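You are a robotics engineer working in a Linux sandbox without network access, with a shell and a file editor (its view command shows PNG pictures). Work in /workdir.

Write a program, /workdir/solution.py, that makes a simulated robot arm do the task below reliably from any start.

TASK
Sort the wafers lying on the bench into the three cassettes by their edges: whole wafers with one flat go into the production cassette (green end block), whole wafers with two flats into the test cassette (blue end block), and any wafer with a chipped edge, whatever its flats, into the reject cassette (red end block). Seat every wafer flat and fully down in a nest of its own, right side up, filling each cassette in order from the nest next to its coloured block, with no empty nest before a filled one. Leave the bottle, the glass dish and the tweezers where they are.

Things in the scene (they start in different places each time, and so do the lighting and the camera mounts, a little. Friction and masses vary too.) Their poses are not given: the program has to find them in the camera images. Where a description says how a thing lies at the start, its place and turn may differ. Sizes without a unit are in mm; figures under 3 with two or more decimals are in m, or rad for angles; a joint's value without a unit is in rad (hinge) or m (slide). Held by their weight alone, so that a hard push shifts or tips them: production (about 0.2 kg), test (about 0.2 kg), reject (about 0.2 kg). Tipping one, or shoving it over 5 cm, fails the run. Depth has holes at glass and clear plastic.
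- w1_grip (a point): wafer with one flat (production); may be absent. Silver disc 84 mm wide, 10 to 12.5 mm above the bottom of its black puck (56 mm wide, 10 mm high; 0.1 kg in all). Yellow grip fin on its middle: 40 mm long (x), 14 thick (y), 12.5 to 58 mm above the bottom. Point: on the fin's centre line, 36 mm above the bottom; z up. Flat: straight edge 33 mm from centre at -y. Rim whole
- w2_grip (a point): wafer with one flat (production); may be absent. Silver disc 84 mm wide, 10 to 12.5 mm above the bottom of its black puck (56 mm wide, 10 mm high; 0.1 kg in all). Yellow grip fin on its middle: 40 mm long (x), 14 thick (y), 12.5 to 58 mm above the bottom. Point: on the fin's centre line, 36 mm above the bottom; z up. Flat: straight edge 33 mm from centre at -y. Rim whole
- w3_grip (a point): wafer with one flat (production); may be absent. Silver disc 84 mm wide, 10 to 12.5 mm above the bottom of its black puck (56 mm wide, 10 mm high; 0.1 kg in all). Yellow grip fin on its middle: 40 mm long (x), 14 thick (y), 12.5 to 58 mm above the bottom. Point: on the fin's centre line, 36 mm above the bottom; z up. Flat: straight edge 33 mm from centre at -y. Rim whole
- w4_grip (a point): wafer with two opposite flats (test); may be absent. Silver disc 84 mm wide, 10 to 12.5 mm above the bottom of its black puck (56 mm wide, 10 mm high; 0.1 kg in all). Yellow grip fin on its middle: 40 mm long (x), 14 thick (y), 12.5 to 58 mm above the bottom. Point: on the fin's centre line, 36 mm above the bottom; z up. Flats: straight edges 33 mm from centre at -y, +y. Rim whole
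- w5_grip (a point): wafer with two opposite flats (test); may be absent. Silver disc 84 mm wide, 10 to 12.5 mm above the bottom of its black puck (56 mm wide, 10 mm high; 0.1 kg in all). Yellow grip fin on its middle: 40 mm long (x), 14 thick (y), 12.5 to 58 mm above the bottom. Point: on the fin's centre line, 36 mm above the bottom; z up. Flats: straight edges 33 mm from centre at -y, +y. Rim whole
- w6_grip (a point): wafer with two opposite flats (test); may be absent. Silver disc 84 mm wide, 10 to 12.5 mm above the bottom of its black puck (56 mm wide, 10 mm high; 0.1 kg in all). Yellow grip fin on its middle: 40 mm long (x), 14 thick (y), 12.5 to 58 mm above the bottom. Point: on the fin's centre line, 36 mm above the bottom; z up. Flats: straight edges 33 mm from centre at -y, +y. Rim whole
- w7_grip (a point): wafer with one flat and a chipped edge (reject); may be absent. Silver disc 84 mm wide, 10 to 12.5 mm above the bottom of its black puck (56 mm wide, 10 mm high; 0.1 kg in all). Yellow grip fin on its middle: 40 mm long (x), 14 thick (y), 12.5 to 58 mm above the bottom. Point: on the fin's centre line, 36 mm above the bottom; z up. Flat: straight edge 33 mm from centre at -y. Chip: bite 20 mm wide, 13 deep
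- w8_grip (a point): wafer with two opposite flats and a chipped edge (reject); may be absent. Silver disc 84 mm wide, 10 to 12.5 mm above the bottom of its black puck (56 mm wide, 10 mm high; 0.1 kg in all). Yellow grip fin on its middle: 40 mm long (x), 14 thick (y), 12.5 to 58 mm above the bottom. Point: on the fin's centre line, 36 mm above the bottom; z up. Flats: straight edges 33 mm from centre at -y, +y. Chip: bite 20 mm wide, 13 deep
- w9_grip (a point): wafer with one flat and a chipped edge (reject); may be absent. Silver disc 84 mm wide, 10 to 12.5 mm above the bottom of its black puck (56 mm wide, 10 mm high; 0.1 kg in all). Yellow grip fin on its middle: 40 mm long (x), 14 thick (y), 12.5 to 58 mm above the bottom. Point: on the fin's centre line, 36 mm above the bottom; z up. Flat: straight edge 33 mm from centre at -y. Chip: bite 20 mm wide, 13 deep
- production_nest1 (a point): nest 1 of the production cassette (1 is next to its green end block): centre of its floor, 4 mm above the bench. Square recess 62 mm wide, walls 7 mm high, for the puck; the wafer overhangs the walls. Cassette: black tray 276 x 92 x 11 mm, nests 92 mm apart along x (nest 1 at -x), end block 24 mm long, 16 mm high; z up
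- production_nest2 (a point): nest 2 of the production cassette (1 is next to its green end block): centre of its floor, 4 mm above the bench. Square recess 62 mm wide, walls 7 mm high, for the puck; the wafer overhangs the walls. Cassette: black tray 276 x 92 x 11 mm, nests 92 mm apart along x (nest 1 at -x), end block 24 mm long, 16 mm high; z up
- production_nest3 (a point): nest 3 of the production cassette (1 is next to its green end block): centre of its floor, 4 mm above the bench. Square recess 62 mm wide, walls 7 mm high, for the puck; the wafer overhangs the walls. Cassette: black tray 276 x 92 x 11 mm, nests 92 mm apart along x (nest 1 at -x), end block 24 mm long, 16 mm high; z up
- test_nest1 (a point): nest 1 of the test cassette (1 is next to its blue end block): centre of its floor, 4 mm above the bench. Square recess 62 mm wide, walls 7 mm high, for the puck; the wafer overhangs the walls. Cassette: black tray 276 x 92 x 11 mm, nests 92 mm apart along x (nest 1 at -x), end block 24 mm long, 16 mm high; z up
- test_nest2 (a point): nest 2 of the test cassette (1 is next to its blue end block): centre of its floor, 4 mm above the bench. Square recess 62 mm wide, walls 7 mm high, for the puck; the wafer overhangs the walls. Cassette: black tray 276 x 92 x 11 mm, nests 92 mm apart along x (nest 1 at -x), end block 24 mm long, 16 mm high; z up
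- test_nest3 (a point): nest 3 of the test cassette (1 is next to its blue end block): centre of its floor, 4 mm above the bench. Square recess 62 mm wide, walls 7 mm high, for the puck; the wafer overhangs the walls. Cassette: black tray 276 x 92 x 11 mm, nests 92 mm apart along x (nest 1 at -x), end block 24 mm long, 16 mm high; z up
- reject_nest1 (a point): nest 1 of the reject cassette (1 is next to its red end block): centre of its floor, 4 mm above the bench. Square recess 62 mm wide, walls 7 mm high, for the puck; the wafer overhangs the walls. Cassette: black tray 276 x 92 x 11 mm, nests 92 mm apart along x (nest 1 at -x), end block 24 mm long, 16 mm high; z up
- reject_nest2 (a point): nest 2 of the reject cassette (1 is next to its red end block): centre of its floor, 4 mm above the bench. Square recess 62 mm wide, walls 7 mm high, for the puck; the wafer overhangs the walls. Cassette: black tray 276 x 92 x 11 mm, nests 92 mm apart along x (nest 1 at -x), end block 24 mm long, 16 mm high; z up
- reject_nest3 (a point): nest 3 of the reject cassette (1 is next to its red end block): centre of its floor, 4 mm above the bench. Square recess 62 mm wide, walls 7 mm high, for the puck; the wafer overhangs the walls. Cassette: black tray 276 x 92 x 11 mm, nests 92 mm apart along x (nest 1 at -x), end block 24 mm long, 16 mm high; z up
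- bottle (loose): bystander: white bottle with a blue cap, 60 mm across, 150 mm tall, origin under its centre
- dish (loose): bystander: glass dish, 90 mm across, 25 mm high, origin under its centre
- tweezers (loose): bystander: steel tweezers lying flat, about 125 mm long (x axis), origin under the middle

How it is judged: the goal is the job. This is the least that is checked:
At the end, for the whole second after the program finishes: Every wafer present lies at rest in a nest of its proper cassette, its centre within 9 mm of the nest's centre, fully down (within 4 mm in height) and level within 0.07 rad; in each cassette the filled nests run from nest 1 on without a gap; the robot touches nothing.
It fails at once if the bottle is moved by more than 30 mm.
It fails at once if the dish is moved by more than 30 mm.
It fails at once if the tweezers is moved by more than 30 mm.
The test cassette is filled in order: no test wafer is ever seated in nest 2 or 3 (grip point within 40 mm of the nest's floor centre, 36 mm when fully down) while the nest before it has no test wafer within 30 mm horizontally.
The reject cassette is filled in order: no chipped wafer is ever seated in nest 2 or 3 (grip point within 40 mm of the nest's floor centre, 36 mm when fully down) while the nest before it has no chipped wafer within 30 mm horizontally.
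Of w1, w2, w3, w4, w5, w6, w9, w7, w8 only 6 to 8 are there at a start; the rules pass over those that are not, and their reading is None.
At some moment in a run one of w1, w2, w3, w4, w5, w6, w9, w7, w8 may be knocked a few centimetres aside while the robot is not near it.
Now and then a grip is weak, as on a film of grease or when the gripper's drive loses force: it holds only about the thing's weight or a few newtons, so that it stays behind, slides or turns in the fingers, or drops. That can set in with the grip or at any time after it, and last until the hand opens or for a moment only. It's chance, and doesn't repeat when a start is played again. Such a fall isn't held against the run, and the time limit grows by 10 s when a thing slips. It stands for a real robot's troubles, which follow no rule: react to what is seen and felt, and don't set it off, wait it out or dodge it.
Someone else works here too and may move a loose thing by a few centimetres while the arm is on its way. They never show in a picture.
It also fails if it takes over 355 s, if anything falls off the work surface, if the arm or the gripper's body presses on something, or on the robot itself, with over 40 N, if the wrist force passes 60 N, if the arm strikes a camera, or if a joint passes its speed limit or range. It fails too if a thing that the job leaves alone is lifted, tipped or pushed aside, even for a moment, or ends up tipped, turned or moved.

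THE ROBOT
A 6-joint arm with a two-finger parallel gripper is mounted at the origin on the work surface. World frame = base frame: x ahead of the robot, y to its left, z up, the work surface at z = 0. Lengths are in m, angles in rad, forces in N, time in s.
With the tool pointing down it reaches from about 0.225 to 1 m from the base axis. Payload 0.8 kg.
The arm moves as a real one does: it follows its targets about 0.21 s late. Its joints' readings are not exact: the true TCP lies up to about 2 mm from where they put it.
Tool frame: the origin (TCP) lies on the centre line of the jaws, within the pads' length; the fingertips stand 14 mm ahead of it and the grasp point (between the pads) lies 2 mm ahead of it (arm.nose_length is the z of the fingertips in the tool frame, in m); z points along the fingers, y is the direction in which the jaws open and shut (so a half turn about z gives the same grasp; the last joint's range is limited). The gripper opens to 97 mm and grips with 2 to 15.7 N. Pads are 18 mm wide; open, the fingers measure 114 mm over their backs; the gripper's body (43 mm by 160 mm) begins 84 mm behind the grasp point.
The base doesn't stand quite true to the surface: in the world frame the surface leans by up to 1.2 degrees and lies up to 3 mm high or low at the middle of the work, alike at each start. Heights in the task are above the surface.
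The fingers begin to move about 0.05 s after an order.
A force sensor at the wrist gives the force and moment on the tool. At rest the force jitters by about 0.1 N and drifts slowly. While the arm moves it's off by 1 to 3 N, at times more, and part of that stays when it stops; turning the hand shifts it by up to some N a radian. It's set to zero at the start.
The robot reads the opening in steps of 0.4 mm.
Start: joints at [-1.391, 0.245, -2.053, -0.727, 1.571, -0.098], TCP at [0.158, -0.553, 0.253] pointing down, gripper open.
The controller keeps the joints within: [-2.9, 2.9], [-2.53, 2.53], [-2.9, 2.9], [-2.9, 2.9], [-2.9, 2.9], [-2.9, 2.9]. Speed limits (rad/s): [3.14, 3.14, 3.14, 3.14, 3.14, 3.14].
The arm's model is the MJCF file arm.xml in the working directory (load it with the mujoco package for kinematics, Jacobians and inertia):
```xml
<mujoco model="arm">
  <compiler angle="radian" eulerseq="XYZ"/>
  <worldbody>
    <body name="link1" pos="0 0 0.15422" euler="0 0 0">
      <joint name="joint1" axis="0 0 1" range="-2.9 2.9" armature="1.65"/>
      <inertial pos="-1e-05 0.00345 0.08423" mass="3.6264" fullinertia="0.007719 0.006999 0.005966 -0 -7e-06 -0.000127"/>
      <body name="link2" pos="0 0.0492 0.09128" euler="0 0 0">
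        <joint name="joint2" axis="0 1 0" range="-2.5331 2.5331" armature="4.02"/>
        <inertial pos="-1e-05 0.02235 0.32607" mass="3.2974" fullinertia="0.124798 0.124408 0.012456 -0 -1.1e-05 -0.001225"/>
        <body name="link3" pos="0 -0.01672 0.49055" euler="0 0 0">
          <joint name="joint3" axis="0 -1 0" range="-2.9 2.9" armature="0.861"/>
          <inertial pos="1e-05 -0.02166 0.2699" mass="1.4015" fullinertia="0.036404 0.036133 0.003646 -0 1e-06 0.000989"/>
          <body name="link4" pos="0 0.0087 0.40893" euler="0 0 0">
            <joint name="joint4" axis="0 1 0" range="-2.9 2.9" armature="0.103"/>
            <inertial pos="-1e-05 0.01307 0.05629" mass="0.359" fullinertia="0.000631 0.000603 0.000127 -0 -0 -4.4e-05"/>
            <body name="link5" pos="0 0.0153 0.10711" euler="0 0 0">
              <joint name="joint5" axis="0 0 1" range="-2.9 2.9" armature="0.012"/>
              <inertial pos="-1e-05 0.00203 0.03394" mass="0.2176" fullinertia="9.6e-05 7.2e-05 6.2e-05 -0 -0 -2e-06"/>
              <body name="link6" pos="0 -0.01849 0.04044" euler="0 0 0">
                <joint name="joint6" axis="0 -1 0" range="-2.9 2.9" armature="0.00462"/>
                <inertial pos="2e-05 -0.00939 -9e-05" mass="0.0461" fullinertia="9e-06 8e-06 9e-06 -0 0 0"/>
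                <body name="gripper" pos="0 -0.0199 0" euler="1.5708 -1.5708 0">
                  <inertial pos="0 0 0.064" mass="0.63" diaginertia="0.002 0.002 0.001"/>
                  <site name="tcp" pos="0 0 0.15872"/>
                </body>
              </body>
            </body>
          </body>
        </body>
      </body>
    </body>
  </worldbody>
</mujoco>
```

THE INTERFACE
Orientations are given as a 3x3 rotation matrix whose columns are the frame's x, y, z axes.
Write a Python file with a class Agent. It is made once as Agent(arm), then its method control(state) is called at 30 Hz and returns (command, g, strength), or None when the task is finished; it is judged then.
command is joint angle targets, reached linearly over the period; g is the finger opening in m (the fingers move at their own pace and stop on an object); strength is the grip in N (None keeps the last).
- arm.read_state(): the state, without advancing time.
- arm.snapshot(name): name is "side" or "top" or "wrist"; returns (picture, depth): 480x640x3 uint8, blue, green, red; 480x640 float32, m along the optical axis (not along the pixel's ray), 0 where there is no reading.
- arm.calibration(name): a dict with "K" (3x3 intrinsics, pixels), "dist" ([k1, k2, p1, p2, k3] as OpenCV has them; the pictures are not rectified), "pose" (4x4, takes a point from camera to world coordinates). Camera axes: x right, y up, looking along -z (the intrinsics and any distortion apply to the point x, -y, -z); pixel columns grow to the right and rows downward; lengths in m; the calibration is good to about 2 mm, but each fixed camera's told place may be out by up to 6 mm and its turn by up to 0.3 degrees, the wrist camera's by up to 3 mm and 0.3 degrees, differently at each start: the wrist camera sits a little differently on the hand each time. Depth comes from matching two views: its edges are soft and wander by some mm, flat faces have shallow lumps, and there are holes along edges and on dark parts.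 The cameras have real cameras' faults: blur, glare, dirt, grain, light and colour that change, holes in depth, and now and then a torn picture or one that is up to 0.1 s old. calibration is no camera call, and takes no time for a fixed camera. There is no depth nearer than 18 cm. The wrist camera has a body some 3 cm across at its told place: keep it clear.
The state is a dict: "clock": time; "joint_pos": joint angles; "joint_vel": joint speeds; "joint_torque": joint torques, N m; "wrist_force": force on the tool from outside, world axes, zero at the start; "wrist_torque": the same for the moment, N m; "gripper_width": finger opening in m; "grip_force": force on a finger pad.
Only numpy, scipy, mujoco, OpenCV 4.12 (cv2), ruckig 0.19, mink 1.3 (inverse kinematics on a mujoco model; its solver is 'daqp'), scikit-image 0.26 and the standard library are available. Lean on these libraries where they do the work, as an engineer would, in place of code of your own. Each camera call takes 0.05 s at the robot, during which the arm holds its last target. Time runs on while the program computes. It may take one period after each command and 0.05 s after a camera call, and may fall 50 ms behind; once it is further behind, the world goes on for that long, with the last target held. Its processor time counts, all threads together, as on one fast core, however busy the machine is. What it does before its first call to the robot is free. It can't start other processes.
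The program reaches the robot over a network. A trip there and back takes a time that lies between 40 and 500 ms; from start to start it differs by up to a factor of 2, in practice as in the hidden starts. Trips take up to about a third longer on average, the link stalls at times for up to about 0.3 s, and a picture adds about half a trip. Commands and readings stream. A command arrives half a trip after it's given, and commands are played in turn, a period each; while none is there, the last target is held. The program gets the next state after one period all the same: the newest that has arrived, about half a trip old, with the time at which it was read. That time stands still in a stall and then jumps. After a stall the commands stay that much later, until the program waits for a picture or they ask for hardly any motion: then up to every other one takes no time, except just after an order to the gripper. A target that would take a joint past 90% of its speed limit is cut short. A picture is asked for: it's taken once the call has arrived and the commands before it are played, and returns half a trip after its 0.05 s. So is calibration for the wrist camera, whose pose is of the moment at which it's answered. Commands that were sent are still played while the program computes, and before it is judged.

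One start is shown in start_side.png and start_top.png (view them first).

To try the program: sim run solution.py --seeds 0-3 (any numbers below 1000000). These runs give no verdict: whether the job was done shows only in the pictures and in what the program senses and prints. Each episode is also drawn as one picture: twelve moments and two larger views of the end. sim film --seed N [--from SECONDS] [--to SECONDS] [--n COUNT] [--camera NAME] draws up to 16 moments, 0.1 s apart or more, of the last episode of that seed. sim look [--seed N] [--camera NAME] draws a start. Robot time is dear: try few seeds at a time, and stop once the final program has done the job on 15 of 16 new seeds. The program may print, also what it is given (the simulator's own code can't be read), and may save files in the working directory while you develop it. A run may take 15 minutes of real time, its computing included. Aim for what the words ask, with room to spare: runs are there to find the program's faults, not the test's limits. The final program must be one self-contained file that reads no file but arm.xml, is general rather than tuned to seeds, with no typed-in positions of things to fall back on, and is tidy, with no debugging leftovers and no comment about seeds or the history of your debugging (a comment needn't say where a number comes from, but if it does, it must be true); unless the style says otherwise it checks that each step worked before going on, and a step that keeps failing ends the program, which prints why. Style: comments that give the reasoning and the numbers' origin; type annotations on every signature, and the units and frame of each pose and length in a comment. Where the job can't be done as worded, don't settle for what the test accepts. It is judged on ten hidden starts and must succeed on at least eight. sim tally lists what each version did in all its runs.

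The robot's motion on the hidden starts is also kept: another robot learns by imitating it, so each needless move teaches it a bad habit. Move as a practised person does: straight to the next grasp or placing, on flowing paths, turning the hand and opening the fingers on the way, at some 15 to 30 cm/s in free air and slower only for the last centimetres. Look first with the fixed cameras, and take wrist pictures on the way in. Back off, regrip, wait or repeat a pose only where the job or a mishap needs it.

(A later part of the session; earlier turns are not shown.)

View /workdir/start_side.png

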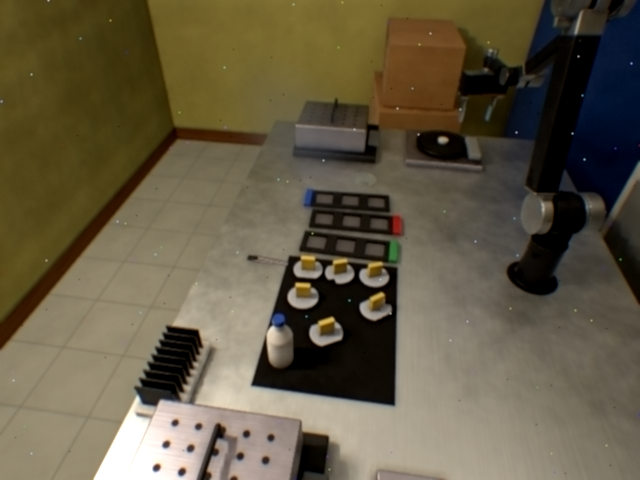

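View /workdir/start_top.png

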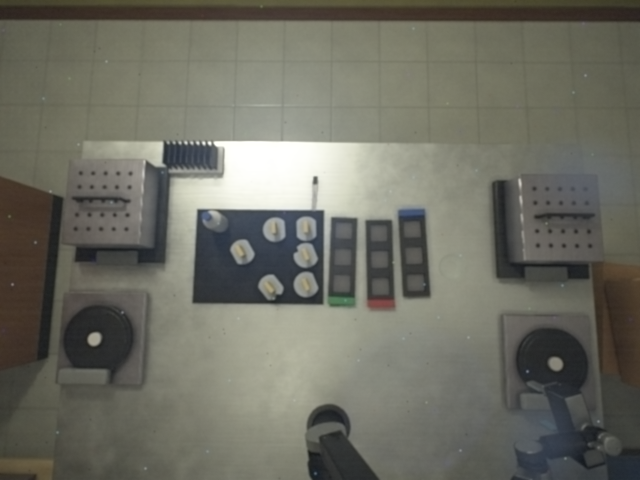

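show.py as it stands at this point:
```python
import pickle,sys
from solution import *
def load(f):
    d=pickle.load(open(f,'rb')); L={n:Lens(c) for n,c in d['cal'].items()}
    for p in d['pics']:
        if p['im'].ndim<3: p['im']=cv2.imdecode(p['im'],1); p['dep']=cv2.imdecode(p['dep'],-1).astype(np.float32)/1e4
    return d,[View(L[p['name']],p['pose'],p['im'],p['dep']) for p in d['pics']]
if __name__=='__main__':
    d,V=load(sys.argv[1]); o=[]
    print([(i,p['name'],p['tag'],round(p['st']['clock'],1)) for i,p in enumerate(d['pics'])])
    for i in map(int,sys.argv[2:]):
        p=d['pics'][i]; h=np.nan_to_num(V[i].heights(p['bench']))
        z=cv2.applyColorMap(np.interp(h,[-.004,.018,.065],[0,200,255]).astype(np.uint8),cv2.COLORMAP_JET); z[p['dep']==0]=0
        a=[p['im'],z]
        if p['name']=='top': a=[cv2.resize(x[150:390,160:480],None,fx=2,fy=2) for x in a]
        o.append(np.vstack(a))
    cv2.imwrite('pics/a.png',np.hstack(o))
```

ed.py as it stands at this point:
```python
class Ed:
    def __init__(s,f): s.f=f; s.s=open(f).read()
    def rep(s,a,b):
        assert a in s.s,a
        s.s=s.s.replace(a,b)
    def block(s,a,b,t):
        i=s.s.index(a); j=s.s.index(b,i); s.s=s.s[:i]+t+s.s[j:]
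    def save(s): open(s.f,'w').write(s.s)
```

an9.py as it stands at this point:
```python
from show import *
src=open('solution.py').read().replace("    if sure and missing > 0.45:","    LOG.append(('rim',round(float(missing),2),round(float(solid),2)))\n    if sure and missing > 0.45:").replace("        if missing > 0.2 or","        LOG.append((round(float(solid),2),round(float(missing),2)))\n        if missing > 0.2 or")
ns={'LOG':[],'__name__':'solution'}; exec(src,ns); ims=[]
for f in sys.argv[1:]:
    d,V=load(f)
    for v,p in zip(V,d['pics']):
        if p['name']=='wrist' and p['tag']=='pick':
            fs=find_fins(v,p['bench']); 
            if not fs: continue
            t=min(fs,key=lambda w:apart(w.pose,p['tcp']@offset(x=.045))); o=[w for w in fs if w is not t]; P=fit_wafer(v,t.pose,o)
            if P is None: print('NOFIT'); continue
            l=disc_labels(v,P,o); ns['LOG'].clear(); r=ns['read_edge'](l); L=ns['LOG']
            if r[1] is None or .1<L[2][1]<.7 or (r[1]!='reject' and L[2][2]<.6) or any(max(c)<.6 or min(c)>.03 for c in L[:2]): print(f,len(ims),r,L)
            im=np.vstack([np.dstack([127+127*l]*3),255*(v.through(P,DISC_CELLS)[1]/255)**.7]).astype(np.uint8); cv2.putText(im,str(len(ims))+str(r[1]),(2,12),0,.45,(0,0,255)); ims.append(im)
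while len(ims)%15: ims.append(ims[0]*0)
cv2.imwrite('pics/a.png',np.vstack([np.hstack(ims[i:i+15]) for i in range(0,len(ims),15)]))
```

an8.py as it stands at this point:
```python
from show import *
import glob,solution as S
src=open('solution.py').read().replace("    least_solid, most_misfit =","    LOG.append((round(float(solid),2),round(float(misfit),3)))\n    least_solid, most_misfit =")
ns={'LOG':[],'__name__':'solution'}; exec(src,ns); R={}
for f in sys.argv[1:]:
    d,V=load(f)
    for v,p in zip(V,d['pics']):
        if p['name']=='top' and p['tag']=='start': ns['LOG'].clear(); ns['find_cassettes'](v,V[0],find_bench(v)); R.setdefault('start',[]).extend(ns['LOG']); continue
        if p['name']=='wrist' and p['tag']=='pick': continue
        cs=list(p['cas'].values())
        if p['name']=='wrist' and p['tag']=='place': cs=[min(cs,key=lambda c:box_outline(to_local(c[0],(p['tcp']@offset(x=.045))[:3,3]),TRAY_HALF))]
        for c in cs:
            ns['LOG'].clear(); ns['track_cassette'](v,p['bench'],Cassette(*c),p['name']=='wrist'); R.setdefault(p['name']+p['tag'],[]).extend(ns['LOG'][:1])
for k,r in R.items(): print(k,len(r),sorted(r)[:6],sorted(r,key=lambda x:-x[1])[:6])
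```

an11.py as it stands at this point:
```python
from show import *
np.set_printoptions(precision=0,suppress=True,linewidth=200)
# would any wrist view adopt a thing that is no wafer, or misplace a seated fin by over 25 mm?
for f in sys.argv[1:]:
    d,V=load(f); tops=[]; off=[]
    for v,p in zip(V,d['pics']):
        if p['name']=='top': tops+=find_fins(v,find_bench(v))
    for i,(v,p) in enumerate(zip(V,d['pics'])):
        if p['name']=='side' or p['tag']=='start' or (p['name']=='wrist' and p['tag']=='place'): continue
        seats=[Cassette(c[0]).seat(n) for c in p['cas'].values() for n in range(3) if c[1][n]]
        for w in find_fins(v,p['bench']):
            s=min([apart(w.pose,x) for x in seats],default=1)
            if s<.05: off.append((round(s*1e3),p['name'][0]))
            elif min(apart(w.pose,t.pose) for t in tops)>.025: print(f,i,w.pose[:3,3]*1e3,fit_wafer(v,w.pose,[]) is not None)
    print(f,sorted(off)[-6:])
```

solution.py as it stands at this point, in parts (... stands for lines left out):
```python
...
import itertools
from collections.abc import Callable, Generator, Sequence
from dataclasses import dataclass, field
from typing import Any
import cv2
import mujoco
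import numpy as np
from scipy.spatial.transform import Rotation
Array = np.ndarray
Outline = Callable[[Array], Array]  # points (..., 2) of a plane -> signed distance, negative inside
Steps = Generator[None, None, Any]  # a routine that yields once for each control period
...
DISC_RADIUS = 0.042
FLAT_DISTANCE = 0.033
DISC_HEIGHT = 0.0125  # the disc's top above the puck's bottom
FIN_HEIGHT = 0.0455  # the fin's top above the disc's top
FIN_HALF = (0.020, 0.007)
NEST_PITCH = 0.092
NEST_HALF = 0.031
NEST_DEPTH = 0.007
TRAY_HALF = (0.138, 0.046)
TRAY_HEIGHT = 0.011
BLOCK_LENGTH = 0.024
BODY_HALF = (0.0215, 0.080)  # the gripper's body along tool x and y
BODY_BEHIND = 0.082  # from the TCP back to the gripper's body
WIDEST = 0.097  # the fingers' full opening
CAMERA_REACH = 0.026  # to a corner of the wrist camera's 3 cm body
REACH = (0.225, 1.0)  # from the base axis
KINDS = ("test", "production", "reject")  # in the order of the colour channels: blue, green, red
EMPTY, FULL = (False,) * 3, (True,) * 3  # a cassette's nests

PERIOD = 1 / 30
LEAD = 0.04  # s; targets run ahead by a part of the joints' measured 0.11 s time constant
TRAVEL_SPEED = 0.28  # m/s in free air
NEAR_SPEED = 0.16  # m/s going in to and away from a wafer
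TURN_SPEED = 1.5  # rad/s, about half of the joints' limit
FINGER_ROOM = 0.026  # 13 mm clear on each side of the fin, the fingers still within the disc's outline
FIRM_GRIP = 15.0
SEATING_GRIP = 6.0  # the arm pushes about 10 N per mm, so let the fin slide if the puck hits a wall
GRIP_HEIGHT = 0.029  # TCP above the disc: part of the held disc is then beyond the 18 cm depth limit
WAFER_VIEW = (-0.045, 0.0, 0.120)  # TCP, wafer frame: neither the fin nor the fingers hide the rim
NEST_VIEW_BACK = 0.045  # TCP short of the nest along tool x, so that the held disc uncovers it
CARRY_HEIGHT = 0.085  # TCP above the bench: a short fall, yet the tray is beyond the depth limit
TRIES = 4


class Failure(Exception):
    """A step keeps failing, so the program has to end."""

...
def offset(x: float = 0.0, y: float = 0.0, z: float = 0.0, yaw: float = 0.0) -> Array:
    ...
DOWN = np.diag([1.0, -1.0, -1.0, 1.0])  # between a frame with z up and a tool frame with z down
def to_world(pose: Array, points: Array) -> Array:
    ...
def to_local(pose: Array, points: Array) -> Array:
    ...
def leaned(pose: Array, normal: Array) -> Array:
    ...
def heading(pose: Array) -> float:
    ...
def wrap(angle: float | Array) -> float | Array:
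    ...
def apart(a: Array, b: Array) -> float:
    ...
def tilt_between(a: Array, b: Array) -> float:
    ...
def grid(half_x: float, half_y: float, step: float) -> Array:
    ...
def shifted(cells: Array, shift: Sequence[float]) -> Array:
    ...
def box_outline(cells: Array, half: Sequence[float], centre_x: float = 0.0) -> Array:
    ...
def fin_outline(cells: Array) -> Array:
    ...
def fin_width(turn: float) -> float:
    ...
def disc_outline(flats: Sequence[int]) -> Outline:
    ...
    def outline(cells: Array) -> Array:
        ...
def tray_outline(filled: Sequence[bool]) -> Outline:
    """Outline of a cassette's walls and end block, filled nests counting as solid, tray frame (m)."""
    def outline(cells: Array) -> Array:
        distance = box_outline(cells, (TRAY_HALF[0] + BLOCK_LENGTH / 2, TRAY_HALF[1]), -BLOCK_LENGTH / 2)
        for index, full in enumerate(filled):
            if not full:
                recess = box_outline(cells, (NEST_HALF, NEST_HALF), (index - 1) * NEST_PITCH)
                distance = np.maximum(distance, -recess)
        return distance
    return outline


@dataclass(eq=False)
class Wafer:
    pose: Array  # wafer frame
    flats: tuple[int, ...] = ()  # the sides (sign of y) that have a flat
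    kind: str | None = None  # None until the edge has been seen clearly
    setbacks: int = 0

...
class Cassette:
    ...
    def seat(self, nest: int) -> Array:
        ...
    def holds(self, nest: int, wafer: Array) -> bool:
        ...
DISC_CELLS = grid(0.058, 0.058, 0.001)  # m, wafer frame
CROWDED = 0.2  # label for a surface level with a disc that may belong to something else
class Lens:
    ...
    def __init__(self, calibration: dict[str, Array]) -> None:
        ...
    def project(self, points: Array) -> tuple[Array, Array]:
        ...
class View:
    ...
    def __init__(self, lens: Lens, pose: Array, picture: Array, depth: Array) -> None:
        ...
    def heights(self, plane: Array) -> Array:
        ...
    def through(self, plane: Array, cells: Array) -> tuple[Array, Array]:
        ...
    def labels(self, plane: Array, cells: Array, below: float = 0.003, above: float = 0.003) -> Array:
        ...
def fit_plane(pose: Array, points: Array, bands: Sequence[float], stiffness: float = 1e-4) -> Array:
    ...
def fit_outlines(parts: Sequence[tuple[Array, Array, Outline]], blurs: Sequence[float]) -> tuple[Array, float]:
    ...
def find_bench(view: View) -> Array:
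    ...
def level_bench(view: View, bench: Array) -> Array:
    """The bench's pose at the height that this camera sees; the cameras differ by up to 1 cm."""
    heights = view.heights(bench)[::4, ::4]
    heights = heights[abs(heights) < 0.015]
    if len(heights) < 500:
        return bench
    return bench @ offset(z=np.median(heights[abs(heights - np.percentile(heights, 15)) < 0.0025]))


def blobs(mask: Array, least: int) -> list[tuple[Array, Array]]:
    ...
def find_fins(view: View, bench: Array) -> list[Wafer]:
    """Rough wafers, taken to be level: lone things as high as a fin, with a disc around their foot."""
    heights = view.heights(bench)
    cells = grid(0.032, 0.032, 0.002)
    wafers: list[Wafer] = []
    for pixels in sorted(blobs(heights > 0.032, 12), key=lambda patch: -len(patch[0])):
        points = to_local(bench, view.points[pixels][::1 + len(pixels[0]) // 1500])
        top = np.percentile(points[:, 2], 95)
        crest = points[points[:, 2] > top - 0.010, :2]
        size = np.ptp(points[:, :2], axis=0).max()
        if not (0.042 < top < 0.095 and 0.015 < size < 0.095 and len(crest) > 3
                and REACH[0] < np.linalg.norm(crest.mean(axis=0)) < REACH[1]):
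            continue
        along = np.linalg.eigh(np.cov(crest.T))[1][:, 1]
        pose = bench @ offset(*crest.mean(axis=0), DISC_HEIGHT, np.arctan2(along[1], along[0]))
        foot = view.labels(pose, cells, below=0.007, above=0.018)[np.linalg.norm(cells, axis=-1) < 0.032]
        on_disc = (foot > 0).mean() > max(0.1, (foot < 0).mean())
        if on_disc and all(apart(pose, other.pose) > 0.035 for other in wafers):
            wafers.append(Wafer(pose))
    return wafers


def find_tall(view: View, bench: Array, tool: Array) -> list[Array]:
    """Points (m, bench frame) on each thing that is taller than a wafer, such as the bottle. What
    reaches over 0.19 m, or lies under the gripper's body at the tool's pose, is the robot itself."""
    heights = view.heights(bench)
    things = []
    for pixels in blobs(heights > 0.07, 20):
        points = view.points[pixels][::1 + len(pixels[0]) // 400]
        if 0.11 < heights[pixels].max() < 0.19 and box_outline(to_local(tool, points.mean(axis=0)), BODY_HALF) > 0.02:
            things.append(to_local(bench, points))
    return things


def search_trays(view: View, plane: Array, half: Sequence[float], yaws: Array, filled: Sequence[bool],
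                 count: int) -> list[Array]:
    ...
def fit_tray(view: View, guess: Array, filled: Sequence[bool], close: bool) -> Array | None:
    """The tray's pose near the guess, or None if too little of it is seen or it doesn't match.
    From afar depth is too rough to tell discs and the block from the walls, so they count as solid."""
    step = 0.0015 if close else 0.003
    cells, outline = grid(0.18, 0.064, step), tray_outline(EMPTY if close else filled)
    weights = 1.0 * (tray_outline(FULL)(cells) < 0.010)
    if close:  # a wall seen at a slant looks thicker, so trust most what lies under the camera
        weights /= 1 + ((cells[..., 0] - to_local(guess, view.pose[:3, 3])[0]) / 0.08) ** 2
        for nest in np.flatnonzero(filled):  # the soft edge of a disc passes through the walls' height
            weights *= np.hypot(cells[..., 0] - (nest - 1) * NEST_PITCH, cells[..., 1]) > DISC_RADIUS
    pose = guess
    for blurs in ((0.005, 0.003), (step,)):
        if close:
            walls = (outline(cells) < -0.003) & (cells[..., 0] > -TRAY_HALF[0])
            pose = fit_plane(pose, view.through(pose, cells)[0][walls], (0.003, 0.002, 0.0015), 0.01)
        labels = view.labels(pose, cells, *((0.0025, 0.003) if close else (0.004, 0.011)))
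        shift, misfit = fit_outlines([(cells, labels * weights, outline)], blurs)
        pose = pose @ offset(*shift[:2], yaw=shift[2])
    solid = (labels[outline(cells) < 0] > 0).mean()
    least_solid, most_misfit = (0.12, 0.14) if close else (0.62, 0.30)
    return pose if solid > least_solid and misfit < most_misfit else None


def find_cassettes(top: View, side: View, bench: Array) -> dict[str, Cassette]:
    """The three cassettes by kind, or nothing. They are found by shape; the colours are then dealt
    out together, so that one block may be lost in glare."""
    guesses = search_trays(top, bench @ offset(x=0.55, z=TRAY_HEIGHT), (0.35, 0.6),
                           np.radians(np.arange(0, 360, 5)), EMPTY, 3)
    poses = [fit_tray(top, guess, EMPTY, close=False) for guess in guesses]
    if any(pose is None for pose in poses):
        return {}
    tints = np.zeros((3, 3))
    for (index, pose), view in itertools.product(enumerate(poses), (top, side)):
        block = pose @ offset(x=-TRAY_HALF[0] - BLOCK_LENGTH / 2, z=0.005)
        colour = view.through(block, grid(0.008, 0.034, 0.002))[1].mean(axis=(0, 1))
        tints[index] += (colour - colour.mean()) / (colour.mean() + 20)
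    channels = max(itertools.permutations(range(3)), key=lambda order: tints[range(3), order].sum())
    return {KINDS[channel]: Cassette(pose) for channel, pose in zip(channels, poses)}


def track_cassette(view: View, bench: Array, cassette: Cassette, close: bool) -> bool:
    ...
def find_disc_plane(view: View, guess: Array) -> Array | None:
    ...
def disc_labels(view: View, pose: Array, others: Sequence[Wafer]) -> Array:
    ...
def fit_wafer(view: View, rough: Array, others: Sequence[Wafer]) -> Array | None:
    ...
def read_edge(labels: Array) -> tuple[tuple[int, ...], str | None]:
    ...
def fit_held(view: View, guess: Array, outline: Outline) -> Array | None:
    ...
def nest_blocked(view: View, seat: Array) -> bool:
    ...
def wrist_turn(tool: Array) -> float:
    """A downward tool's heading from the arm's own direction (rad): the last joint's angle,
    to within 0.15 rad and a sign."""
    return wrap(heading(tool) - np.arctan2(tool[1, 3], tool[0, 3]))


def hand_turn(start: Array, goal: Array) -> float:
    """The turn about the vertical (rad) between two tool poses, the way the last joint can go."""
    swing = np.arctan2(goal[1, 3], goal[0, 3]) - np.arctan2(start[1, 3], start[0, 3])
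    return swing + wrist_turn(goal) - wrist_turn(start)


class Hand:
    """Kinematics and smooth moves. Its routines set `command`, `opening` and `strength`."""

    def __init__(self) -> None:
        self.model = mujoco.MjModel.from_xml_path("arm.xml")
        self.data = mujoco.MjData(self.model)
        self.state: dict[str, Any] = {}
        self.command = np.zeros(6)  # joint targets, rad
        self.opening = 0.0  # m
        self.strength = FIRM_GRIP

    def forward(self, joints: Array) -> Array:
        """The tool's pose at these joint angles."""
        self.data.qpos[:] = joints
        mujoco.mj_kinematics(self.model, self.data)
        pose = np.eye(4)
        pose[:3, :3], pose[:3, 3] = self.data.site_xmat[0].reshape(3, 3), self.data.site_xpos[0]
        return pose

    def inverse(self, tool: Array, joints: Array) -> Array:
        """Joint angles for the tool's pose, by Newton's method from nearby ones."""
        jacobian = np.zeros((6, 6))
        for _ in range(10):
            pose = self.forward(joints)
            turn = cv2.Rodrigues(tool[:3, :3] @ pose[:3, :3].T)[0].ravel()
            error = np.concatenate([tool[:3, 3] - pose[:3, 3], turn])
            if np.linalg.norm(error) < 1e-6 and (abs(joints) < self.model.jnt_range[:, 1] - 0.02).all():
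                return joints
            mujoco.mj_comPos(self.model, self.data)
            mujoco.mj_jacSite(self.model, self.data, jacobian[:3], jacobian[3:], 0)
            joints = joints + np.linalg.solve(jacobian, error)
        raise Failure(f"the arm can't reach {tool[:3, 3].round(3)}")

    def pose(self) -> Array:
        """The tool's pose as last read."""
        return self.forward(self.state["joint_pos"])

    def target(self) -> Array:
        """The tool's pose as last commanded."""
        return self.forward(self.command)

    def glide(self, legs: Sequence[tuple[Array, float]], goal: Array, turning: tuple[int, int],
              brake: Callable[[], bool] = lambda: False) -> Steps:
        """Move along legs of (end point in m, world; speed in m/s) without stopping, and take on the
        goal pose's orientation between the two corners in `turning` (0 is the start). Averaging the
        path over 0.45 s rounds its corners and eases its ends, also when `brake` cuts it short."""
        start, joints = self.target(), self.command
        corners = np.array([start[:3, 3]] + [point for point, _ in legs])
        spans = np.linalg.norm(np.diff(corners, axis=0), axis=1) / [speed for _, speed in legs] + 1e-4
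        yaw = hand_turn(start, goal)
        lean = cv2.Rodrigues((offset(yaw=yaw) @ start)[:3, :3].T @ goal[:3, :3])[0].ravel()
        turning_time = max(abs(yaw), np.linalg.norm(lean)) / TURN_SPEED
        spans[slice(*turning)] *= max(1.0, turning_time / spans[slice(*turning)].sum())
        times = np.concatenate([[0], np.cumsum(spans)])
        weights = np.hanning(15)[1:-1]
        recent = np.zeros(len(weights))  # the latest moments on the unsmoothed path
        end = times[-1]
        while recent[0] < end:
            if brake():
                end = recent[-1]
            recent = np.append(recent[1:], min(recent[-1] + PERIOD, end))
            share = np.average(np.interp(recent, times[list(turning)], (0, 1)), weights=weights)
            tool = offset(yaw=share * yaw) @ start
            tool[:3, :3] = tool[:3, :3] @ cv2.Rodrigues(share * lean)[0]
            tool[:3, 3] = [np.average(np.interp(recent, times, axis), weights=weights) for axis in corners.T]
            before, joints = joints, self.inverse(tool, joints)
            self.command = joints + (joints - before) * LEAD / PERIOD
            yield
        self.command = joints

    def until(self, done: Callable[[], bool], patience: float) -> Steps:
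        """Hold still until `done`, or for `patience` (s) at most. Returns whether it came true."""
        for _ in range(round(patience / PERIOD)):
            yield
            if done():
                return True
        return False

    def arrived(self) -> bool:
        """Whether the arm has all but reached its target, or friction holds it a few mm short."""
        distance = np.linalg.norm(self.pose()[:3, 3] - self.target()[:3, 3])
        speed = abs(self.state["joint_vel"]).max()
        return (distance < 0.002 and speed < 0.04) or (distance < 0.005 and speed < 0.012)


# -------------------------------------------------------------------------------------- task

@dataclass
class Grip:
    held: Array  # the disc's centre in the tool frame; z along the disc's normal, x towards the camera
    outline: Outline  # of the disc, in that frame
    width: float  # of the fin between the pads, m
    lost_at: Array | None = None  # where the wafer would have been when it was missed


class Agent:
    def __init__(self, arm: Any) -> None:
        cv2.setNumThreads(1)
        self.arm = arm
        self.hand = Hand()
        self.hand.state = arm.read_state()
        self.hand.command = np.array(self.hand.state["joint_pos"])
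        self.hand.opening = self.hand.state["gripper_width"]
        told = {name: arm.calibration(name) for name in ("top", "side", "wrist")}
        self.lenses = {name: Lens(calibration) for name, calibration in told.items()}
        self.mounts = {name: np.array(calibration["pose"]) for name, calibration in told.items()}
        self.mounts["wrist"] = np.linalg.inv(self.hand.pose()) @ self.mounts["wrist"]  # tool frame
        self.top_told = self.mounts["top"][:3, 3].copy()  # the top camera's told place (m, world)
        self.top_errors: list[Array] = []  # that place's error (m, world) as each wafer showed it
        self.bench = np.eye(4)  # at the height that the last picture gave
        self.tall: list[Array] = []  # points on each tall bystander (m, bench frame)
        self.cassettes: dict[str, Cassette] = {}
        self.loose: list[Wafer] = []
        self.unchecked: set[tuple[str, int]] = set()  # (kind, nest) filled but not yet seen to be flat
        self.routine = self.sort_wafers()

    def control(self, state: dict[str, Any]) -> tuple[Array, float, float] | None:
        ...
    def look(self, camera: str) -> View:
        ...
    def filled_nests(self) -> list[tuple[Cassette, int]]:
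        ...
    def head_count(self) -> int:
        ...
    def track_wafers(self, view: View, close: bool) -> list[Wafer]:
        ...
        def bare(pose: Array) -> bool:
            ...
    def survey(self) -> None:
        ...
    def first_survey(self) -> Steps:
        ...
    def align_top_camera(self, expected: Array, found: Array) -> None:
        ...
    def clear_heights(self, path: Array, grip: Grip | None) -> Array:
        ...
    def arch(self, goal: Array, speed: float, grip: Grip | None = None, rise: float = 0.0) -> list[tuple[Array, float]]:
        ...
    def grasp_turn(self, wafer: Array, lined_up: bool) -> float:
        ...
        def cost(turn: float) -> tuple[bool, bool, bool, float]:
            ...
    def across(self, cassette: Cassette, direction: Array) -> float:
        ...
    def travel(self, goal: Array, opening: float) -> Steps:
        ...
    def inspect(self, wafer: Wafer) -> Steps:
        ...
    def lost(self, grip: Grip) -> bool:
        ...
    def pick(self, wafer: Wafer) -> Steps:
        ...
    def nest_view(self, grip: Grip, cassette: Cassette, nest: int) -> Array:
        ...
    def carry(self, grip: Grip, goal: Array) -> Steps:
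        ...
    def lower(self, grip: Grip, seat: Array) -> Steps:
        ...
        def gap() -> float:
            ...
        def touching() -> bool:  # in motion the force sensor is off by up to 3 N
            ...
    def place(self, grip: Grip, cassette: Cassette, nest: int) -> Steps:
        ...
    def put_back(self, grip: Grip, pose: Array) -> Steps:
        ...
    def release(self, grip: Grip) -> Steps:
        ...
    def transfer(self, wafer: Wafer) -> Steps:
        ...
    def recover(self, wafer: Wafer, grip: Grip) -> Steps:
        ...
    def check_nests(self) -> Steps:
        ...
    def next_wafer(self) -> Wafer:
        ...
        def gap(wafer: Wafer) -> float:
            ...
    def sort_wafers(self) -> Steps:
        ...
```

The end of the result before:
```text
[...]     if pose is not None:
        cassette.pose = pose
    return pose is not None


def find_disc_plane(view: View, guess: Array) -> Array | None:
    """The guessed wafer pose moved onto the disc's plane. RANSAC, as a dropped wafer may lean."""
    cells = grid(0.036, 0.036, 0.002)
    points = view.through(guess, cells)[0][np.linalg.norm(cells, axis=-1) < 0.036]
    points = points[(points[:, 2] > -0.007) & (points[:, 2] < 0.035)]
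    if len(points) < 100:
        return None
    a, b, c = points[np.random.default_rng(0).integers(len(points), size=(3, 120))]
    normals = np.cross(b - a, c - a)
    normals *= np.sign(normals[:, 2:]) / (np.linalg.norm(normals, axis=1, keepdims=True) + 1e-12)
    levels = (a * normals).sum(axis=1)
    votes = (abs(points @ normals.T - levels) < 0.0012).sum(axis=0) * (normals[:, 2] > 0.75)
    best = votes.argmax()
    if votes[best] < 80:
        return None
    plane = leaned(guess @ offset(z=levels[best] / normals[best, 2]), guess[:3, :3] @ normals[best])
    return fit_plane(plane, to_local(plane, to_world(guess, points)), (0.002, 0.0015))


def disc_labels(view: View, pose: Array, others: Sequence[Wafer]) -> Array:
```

```bash
cd /workdir; cat > an12.py <<'E'
from show import *
d,V=load('data/r_739.pkl'); ims=[]
ck=[i for i,p in enumerate(d['pics']) if p['tag']=='check'][-1]
for i,xy in ((2,(.4466,.0895)),(3,(.4466,.0895)),(ck,(.470,-.049)),(ck,(.56,-.05))):
    v,p=V[i],d['pics'][i]; fs=find_fins(v,p['bench']); t=min(fs,key=lambda w:apart(w.pose,offset(*xy))); P=fit_wafer(v,t.pose,[])
    print(t.pose[:3,3],heading(t.pose),find_disc_plane(v,t.pose) is not None,P is not None and (P[:3,3],heading(P),read_edge(disc_labels(v,P,[]))))
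    P=P if P is not None else t.pose@offset(z=.004)
    l=disc_labels(v,P,[]); f=v.labels(P@offset(z=FIN_HEIGHT),DISC_CELLS,.004,.005)
    ims.append(np.vstack([np.dstack([127+127*l]*3),np.dstack([127+127*f]*3),v.through(P,DISC_CELLS)[1]]).astype(np.uint8))
cv2.imwrite('pics/a.png',cv2.resize(np.hstack(ims),None,fx=3,fy=3,interpolation=0))
E
python an12.py
```

View /workdir/pics/a.png

```text
[0.44738996 0.08865566 0.01776061] 3.111476021001677 True (array([0.44682667, 0.0892291 , 0.01728354]), 3.121090403381834, ((-1, 1), None))
[0.4469348  0.08890623 0.01755139] 3.1290348485476542 True (array([0.44661533, 0.08951609, 0.0173798 ]), 3.1167345994937437, ((-1, 1), None))
[ 0.4806698  -0.06073251  0.01728284] -2.687312500381321 True False
[ 0.56559344 -0.05284591  0.01610775] 2.1040377124304532 True (array([ 0.56590443, -0.05098311,  0.02166603]), 2.0962577876584643, ((1,), 'reject'))
```

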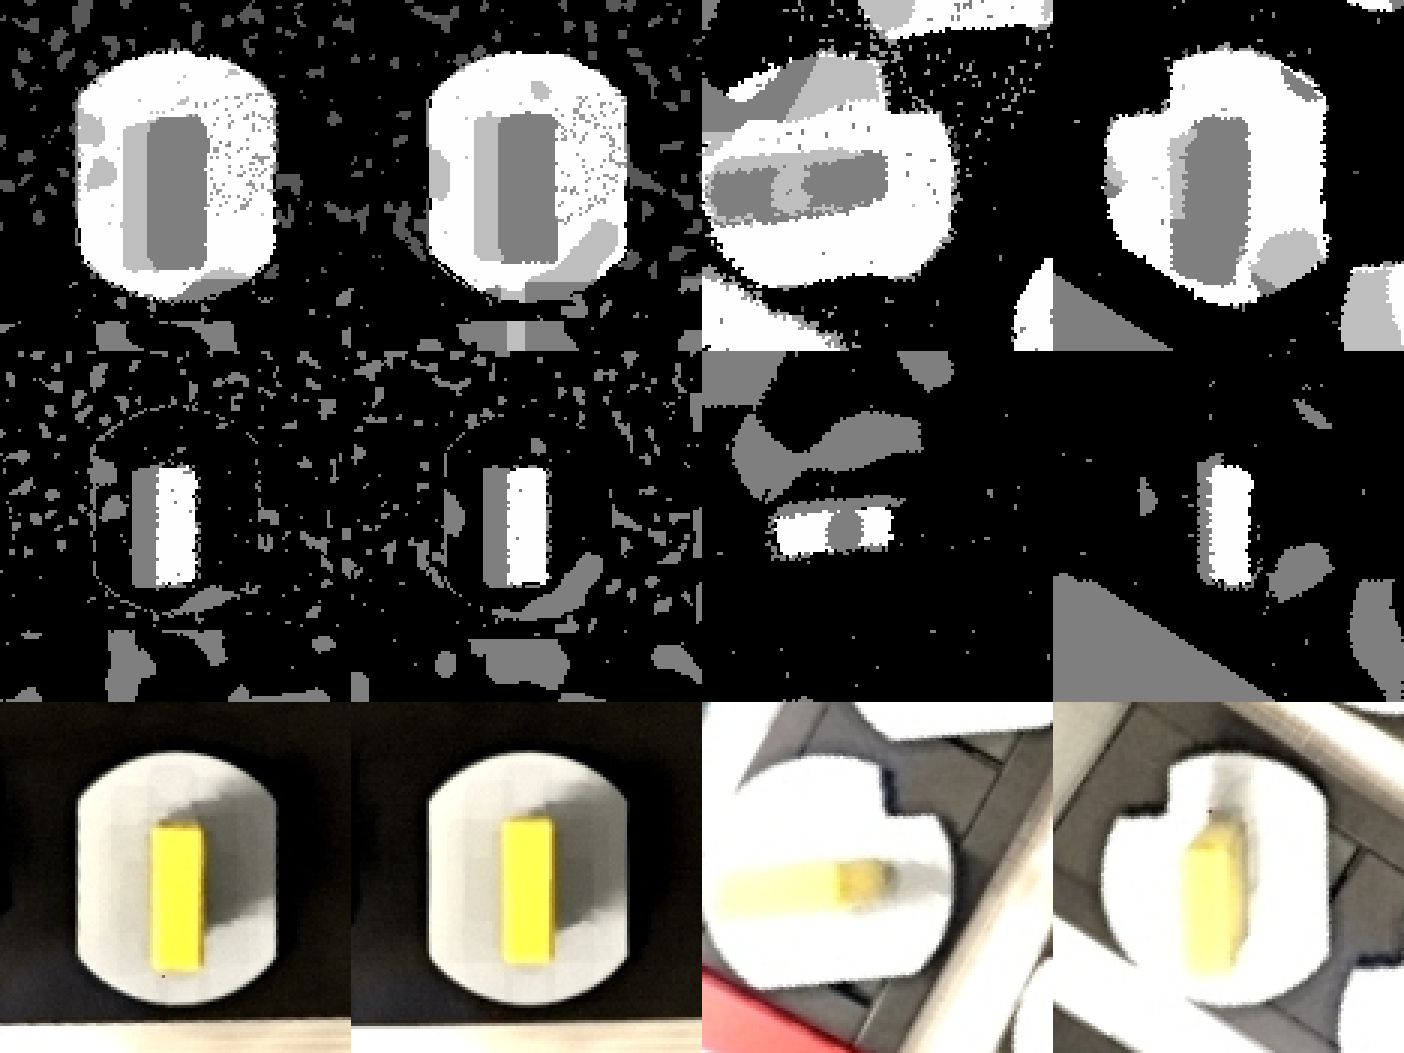

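```bash
cd /workdir; cat > an13.py <<'E'
from show import *
import glob
R=[];bad=0
for f in sorted(glob.glob('data/r_*.pkl')):
    if '2370' in f or '7058' in f: continue
    d,V=load(f); i=[i for i,p in enumerate(d['pics']) if p['tag']=='check' and p['name']=='wrist'][0]; v,p=V[i],d['pics'][i]
    fs=find_fins(v,p['bench']); n0=len(find_fins(V[1],find_bench(V[1]))); n=0
    for c in p['cas'].values():
        c=Cassette(*c); assert track_cassette(v,p['bench'],c,True)
        for k in np.flatnonzero(c.filled):
            n+=1; P=fit_wafer(v,min(fs,key=lambda w:apart(w.pose,c.seat(k))).pose,[])
            if P is None or not c.holds(k,P): bad+=1
            else: R.append(to_local(c.seat(k),P[:3,3])*1e3)
    assert n==n0
R=np.array(R); print(len(R),'bad',bad,np.median(R,0),np.percentile(abs(R),[50,85],axis=0))
E
python an13.py; python - <<'E'
from ed import Ed
e=Ed('solution.py')
e.block('    heights = view.heights(bench)\n    cells = grid(0.032','def find_tall','''    crests: list[Array] = []  # points (x, y in m, bench frame) on each fin's top
    for pixels in blobs(view.heights(bench) > 0.032, 12):
        points = to_local(bench, view.points[pixels][::1 + len(pixels[0]) // 6000])
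        top = np.percentile(points[:, 2], 95)
        crest = points[points[:, 2] > top - 0.010, :2]
        if 0.042 < top < 0.095 and np.ptp(points[:, :2], axis=0).max() < 0.095:
            # A hole in depth may cut a fin in two.
            same = [np.linalg.norm(other.mean(axis=0) - crest.mean(axis=0)) < 0.035 for other in crests]
            crest = np.concatenate([crest, *itertools.compress(crests, same)])
            crests = [other for other, joined in zip(crests, same) if not joined] + [crest]
    cells = grid(0.032, 0.032, 0.002)
    wafers = []
    for crest in crests:
        if len(crest) > 3 and REACH[0] < np.linalg.norm(crest.mean(axis=0)) < REACH[1]:
            along = np.linalg.eigh(np.cov(crest.T))[1][:, 1]
            pose = bench @ offset(*crest.mean(axis=0), DISC_HEIGHT, np.arctan2(along[1], along[0]))
            foot = view.labels(pose, cells, below=0.007, above=0.018)[np.linalg.norm(cells, axis=-1) < 0.032]
            if np.ptp(crest @ along) > 0.012 and (foot > 0).mean() > max(0.1, (foot < 0).mean()):
                wafers.append(Wafer(pose))
    return wafers


''')
e.rep("        for nest in np.flatnonzero(filled):  # the soft edge of a disc passes through the walls' height\n","        # The soft edges of the block and of seated discs pass through the walls' height.\n        weights *= cells[..., 0] > -TRAY_HALF[0]\n        for nest in np.flatnonzero(filled):\n")
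e.rep("bench @ offset(x=0.55, z=TRAY_HEIGHT), (0.35, 0.6),\n                           np.radians","ahead, (0.4, 0.6), np.radians")
e.rep("    guesses = search_trays(top,","    ahead = bench @ offset(x=np.mean(REACH), z=TRAY_HEIGHT)  # the middle of the arm's reach\n    guesses = search_trays(top,")
e.rep("the last joint's angle,\n    to within 0.15 rad and a sign.","the last joint's angle,\n    but for its sign and the arm's small sideways offset.")
e.rep("    held: Array  # the disc's centre in the tool frame;","    held: Array  # pose of the disc's centre in the tool frame (m);")
e.rep("    setbacks: int = 0\n","    setbacks: int = 0  # how often handling it has gone wrong\n")
e.rep("FIRM_GRIP = 15.0\nSEATING_GRIP = 6.0  # the arm","FIRM_GRIP = 15.0  # N, close to the gripper's most\nSEATING_GRIP = 6.0  # N; the arm").__class__
e.rep("PERIOD = 1 / 30\n","PERIOD = 1 / 30  # s\n")
e.rep("0.026  # 13 mm","0.026  # m; 13 mm"); e.rep("0.029  # TCP","0.029  # m, TCP"); e.rep("# TCP, wafer frame","# m, TCP in the wafer frame"); e.rep("0.045  # TCP short","0.045  # m, TCP short"); e.rep("0.085  # TCP","0.085  # m, TCP")
e.rep("# where the wafer would have been when it was missed","# the wafer's pose (world), had it still been held when it was missed")
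e.rep("np.eye(4)  # at the height","np.eye(4)  # the bench's pose, at the height")
e.save()
E
python an13.py; python an9.py data/r_7[34]*.pkl data/r_1*.pkl; python an8.py data/r_7[34]*.pkl data/r_15914.pkl data/r_23704.pkl; python an11.py data/r_7[34]*.pkl;  awk 'length>120{print FILENAME":"NR}' solution.py
```

```text
70 bad 1 [ 0.78974798 -0.02327041 -0.14047458] [[0.82269747 0.52992003 0.15262983]
 [1.62627518 1.06289895 0.36628321]]
71 bad 0 [ 0.9927259   0.01716187 -0.1434588 ] [[1.00694329 0.57748117 0.15243802]
 [1.75777857 1.1276661  0.35457255]]
data/r_739.pkl 0 ((-1, 1), None) [(0.0, 0.92), (0.0, 0.74), ('rim', 0.0, 0.13)]
data/r_739.pkl 1 ((-1, 1), None) [(0.0, 0.94), (0.0, 0.78), ('rim', 0.07, 0.06)]
data/r_741.pkl 20 ((1,), 'production') [(1.0, 0.0), (0.0, 0.45), ('rim', 0.0, 1.0)]
data/r_741.pkl 24 ((-1, 1), 'test') [(0.0, 0.51), (0.0, 0.9), ('rim', 0.0, 1.0)]
data/r_742.pkl 25 ((-1,), 'production') [(0.0, 0.82), (0.8, 0.0), ('rim', 0.02, 0.46)]
data/r_742.pkl 27 ((-1, 1), 'test') [(0.0, 0.88), (0.0, 0.99), ('rim', 0.0, 0.48)]
data/r_742.pkl 29 ((-1, 1), 'test') [(0.0, 0.86), (0.0, 0.53), ('rim', 0.02, 0.98)]
data/r_14251.pkl 38 ((-1,), 'production') [(0.0, 0.51), (1.0, 0.0), ('rim', 0.04, 0.97)]
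data/r_14252.pkl 45 ((-1, 1), 'reject') [(0.0, 0.86), (0.0, 0.53), ('rim', 1.0, 0.0)]
data/r_14254.pkl 51 ((-1, 1), 'test') [(0.0, 0.86), (0.0, 0.13), ('rim', 0.0, 0.62)]
data/r_14256.pkl 61 ((-1,), 'production') [(0.0, 0.93), (1.0, 0.0), ('rim', 0.0, 0.4)]
data/r_15914.pkl 64 ((-1,), 'production') [(0.0, 0.51), (1.0, 0.0), ('rim', 0.0, 1.0)]
start 18 [(0.75, 0.179), (0.76, 0.165), (0.76, 0.166), (0.76, 0.179), (0.78, 0.16), (0.79, 0.191)] [(0.79, 0.191), (0.8, 0.182), (0.84, 0.18), (0.76, 0.179), (0.75, 0.179), (0.84, 0.173)]
wristplace 43 [(0.38, 0.008), (0.38, 0.012), (0.39, 0.018), (0.4, 0.012), (0.41, 0.01), (0.43, 0.006)] [(0.39, 0.018), (0.69, 0.015), (0.57, 0.014), (0.65, 0.014), (0.44, 0.012), (0.57, 0.012)]
topplace 114 [(0.5, 0.184), (0.52, 0.266), (0.57, 0.198), (0.57, 0.238), (0.6, 0.073), (0.63, 0.076)] [(0.52, 0.266), (0.92, 0.247), (0.57, 0.238), (0.92, 0.238), (0.91, 0.238), (0.93, 0.238)]
topcheck 14 [(0.6, 0.061), (0.67, 0.123), (0.7, 0.128), (0.75, 0.07), (0.79, 0.075), (0.79, 0.078)] [(0.85, 0.2), (0.83, 0.181), (0.82, 0.137), (0.82, 0.132), (0.83, 0.131), (0.7, 0.128)]
wristcheck 21 [(0.03, 0.024), (0.36, 0.02), (0.49, 0.036), (0.49, 0.04), (0.5, 0.025), (0.51, 0.051)] [(0.59, 0.078), (0.51, 0.072), (0.59, 0.066), (0.57, 0.054), (0.51, 0.051), (0.56, 0.049)]
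toppick 2 [(0.78, 0.127), (0.87, 0.142)] [(0.87, 0.142), (0.78, 0.127)]
data/r_739.pkl 18 [865. 399.   9.] False
data/r_739.pkl [(4, 'w'), (4, 'w'), (4, 'w'), (6, 't'), (7, 'w'), (9, 'w')]
data/r_740.pkl 16 [690. 368.  13.] False
data/r_740.pkl [(5, 't'), (5, 't'), (6, 't'), (7, 't'), (7, 't'), (8, 'w')]
data/r_741.pkl 22 [747. 593.   6.] False
data/r_741.pkl [(8, 'w'), (10, 't'), (10, 'w'), (13, 'w'), (16, 'w'), (17, 'w')]
data/r_742.pkl [(6, 't'), (6, 't'), (6, 'w'), (6, 'w'), (7, 't'), (7, 't')]
```

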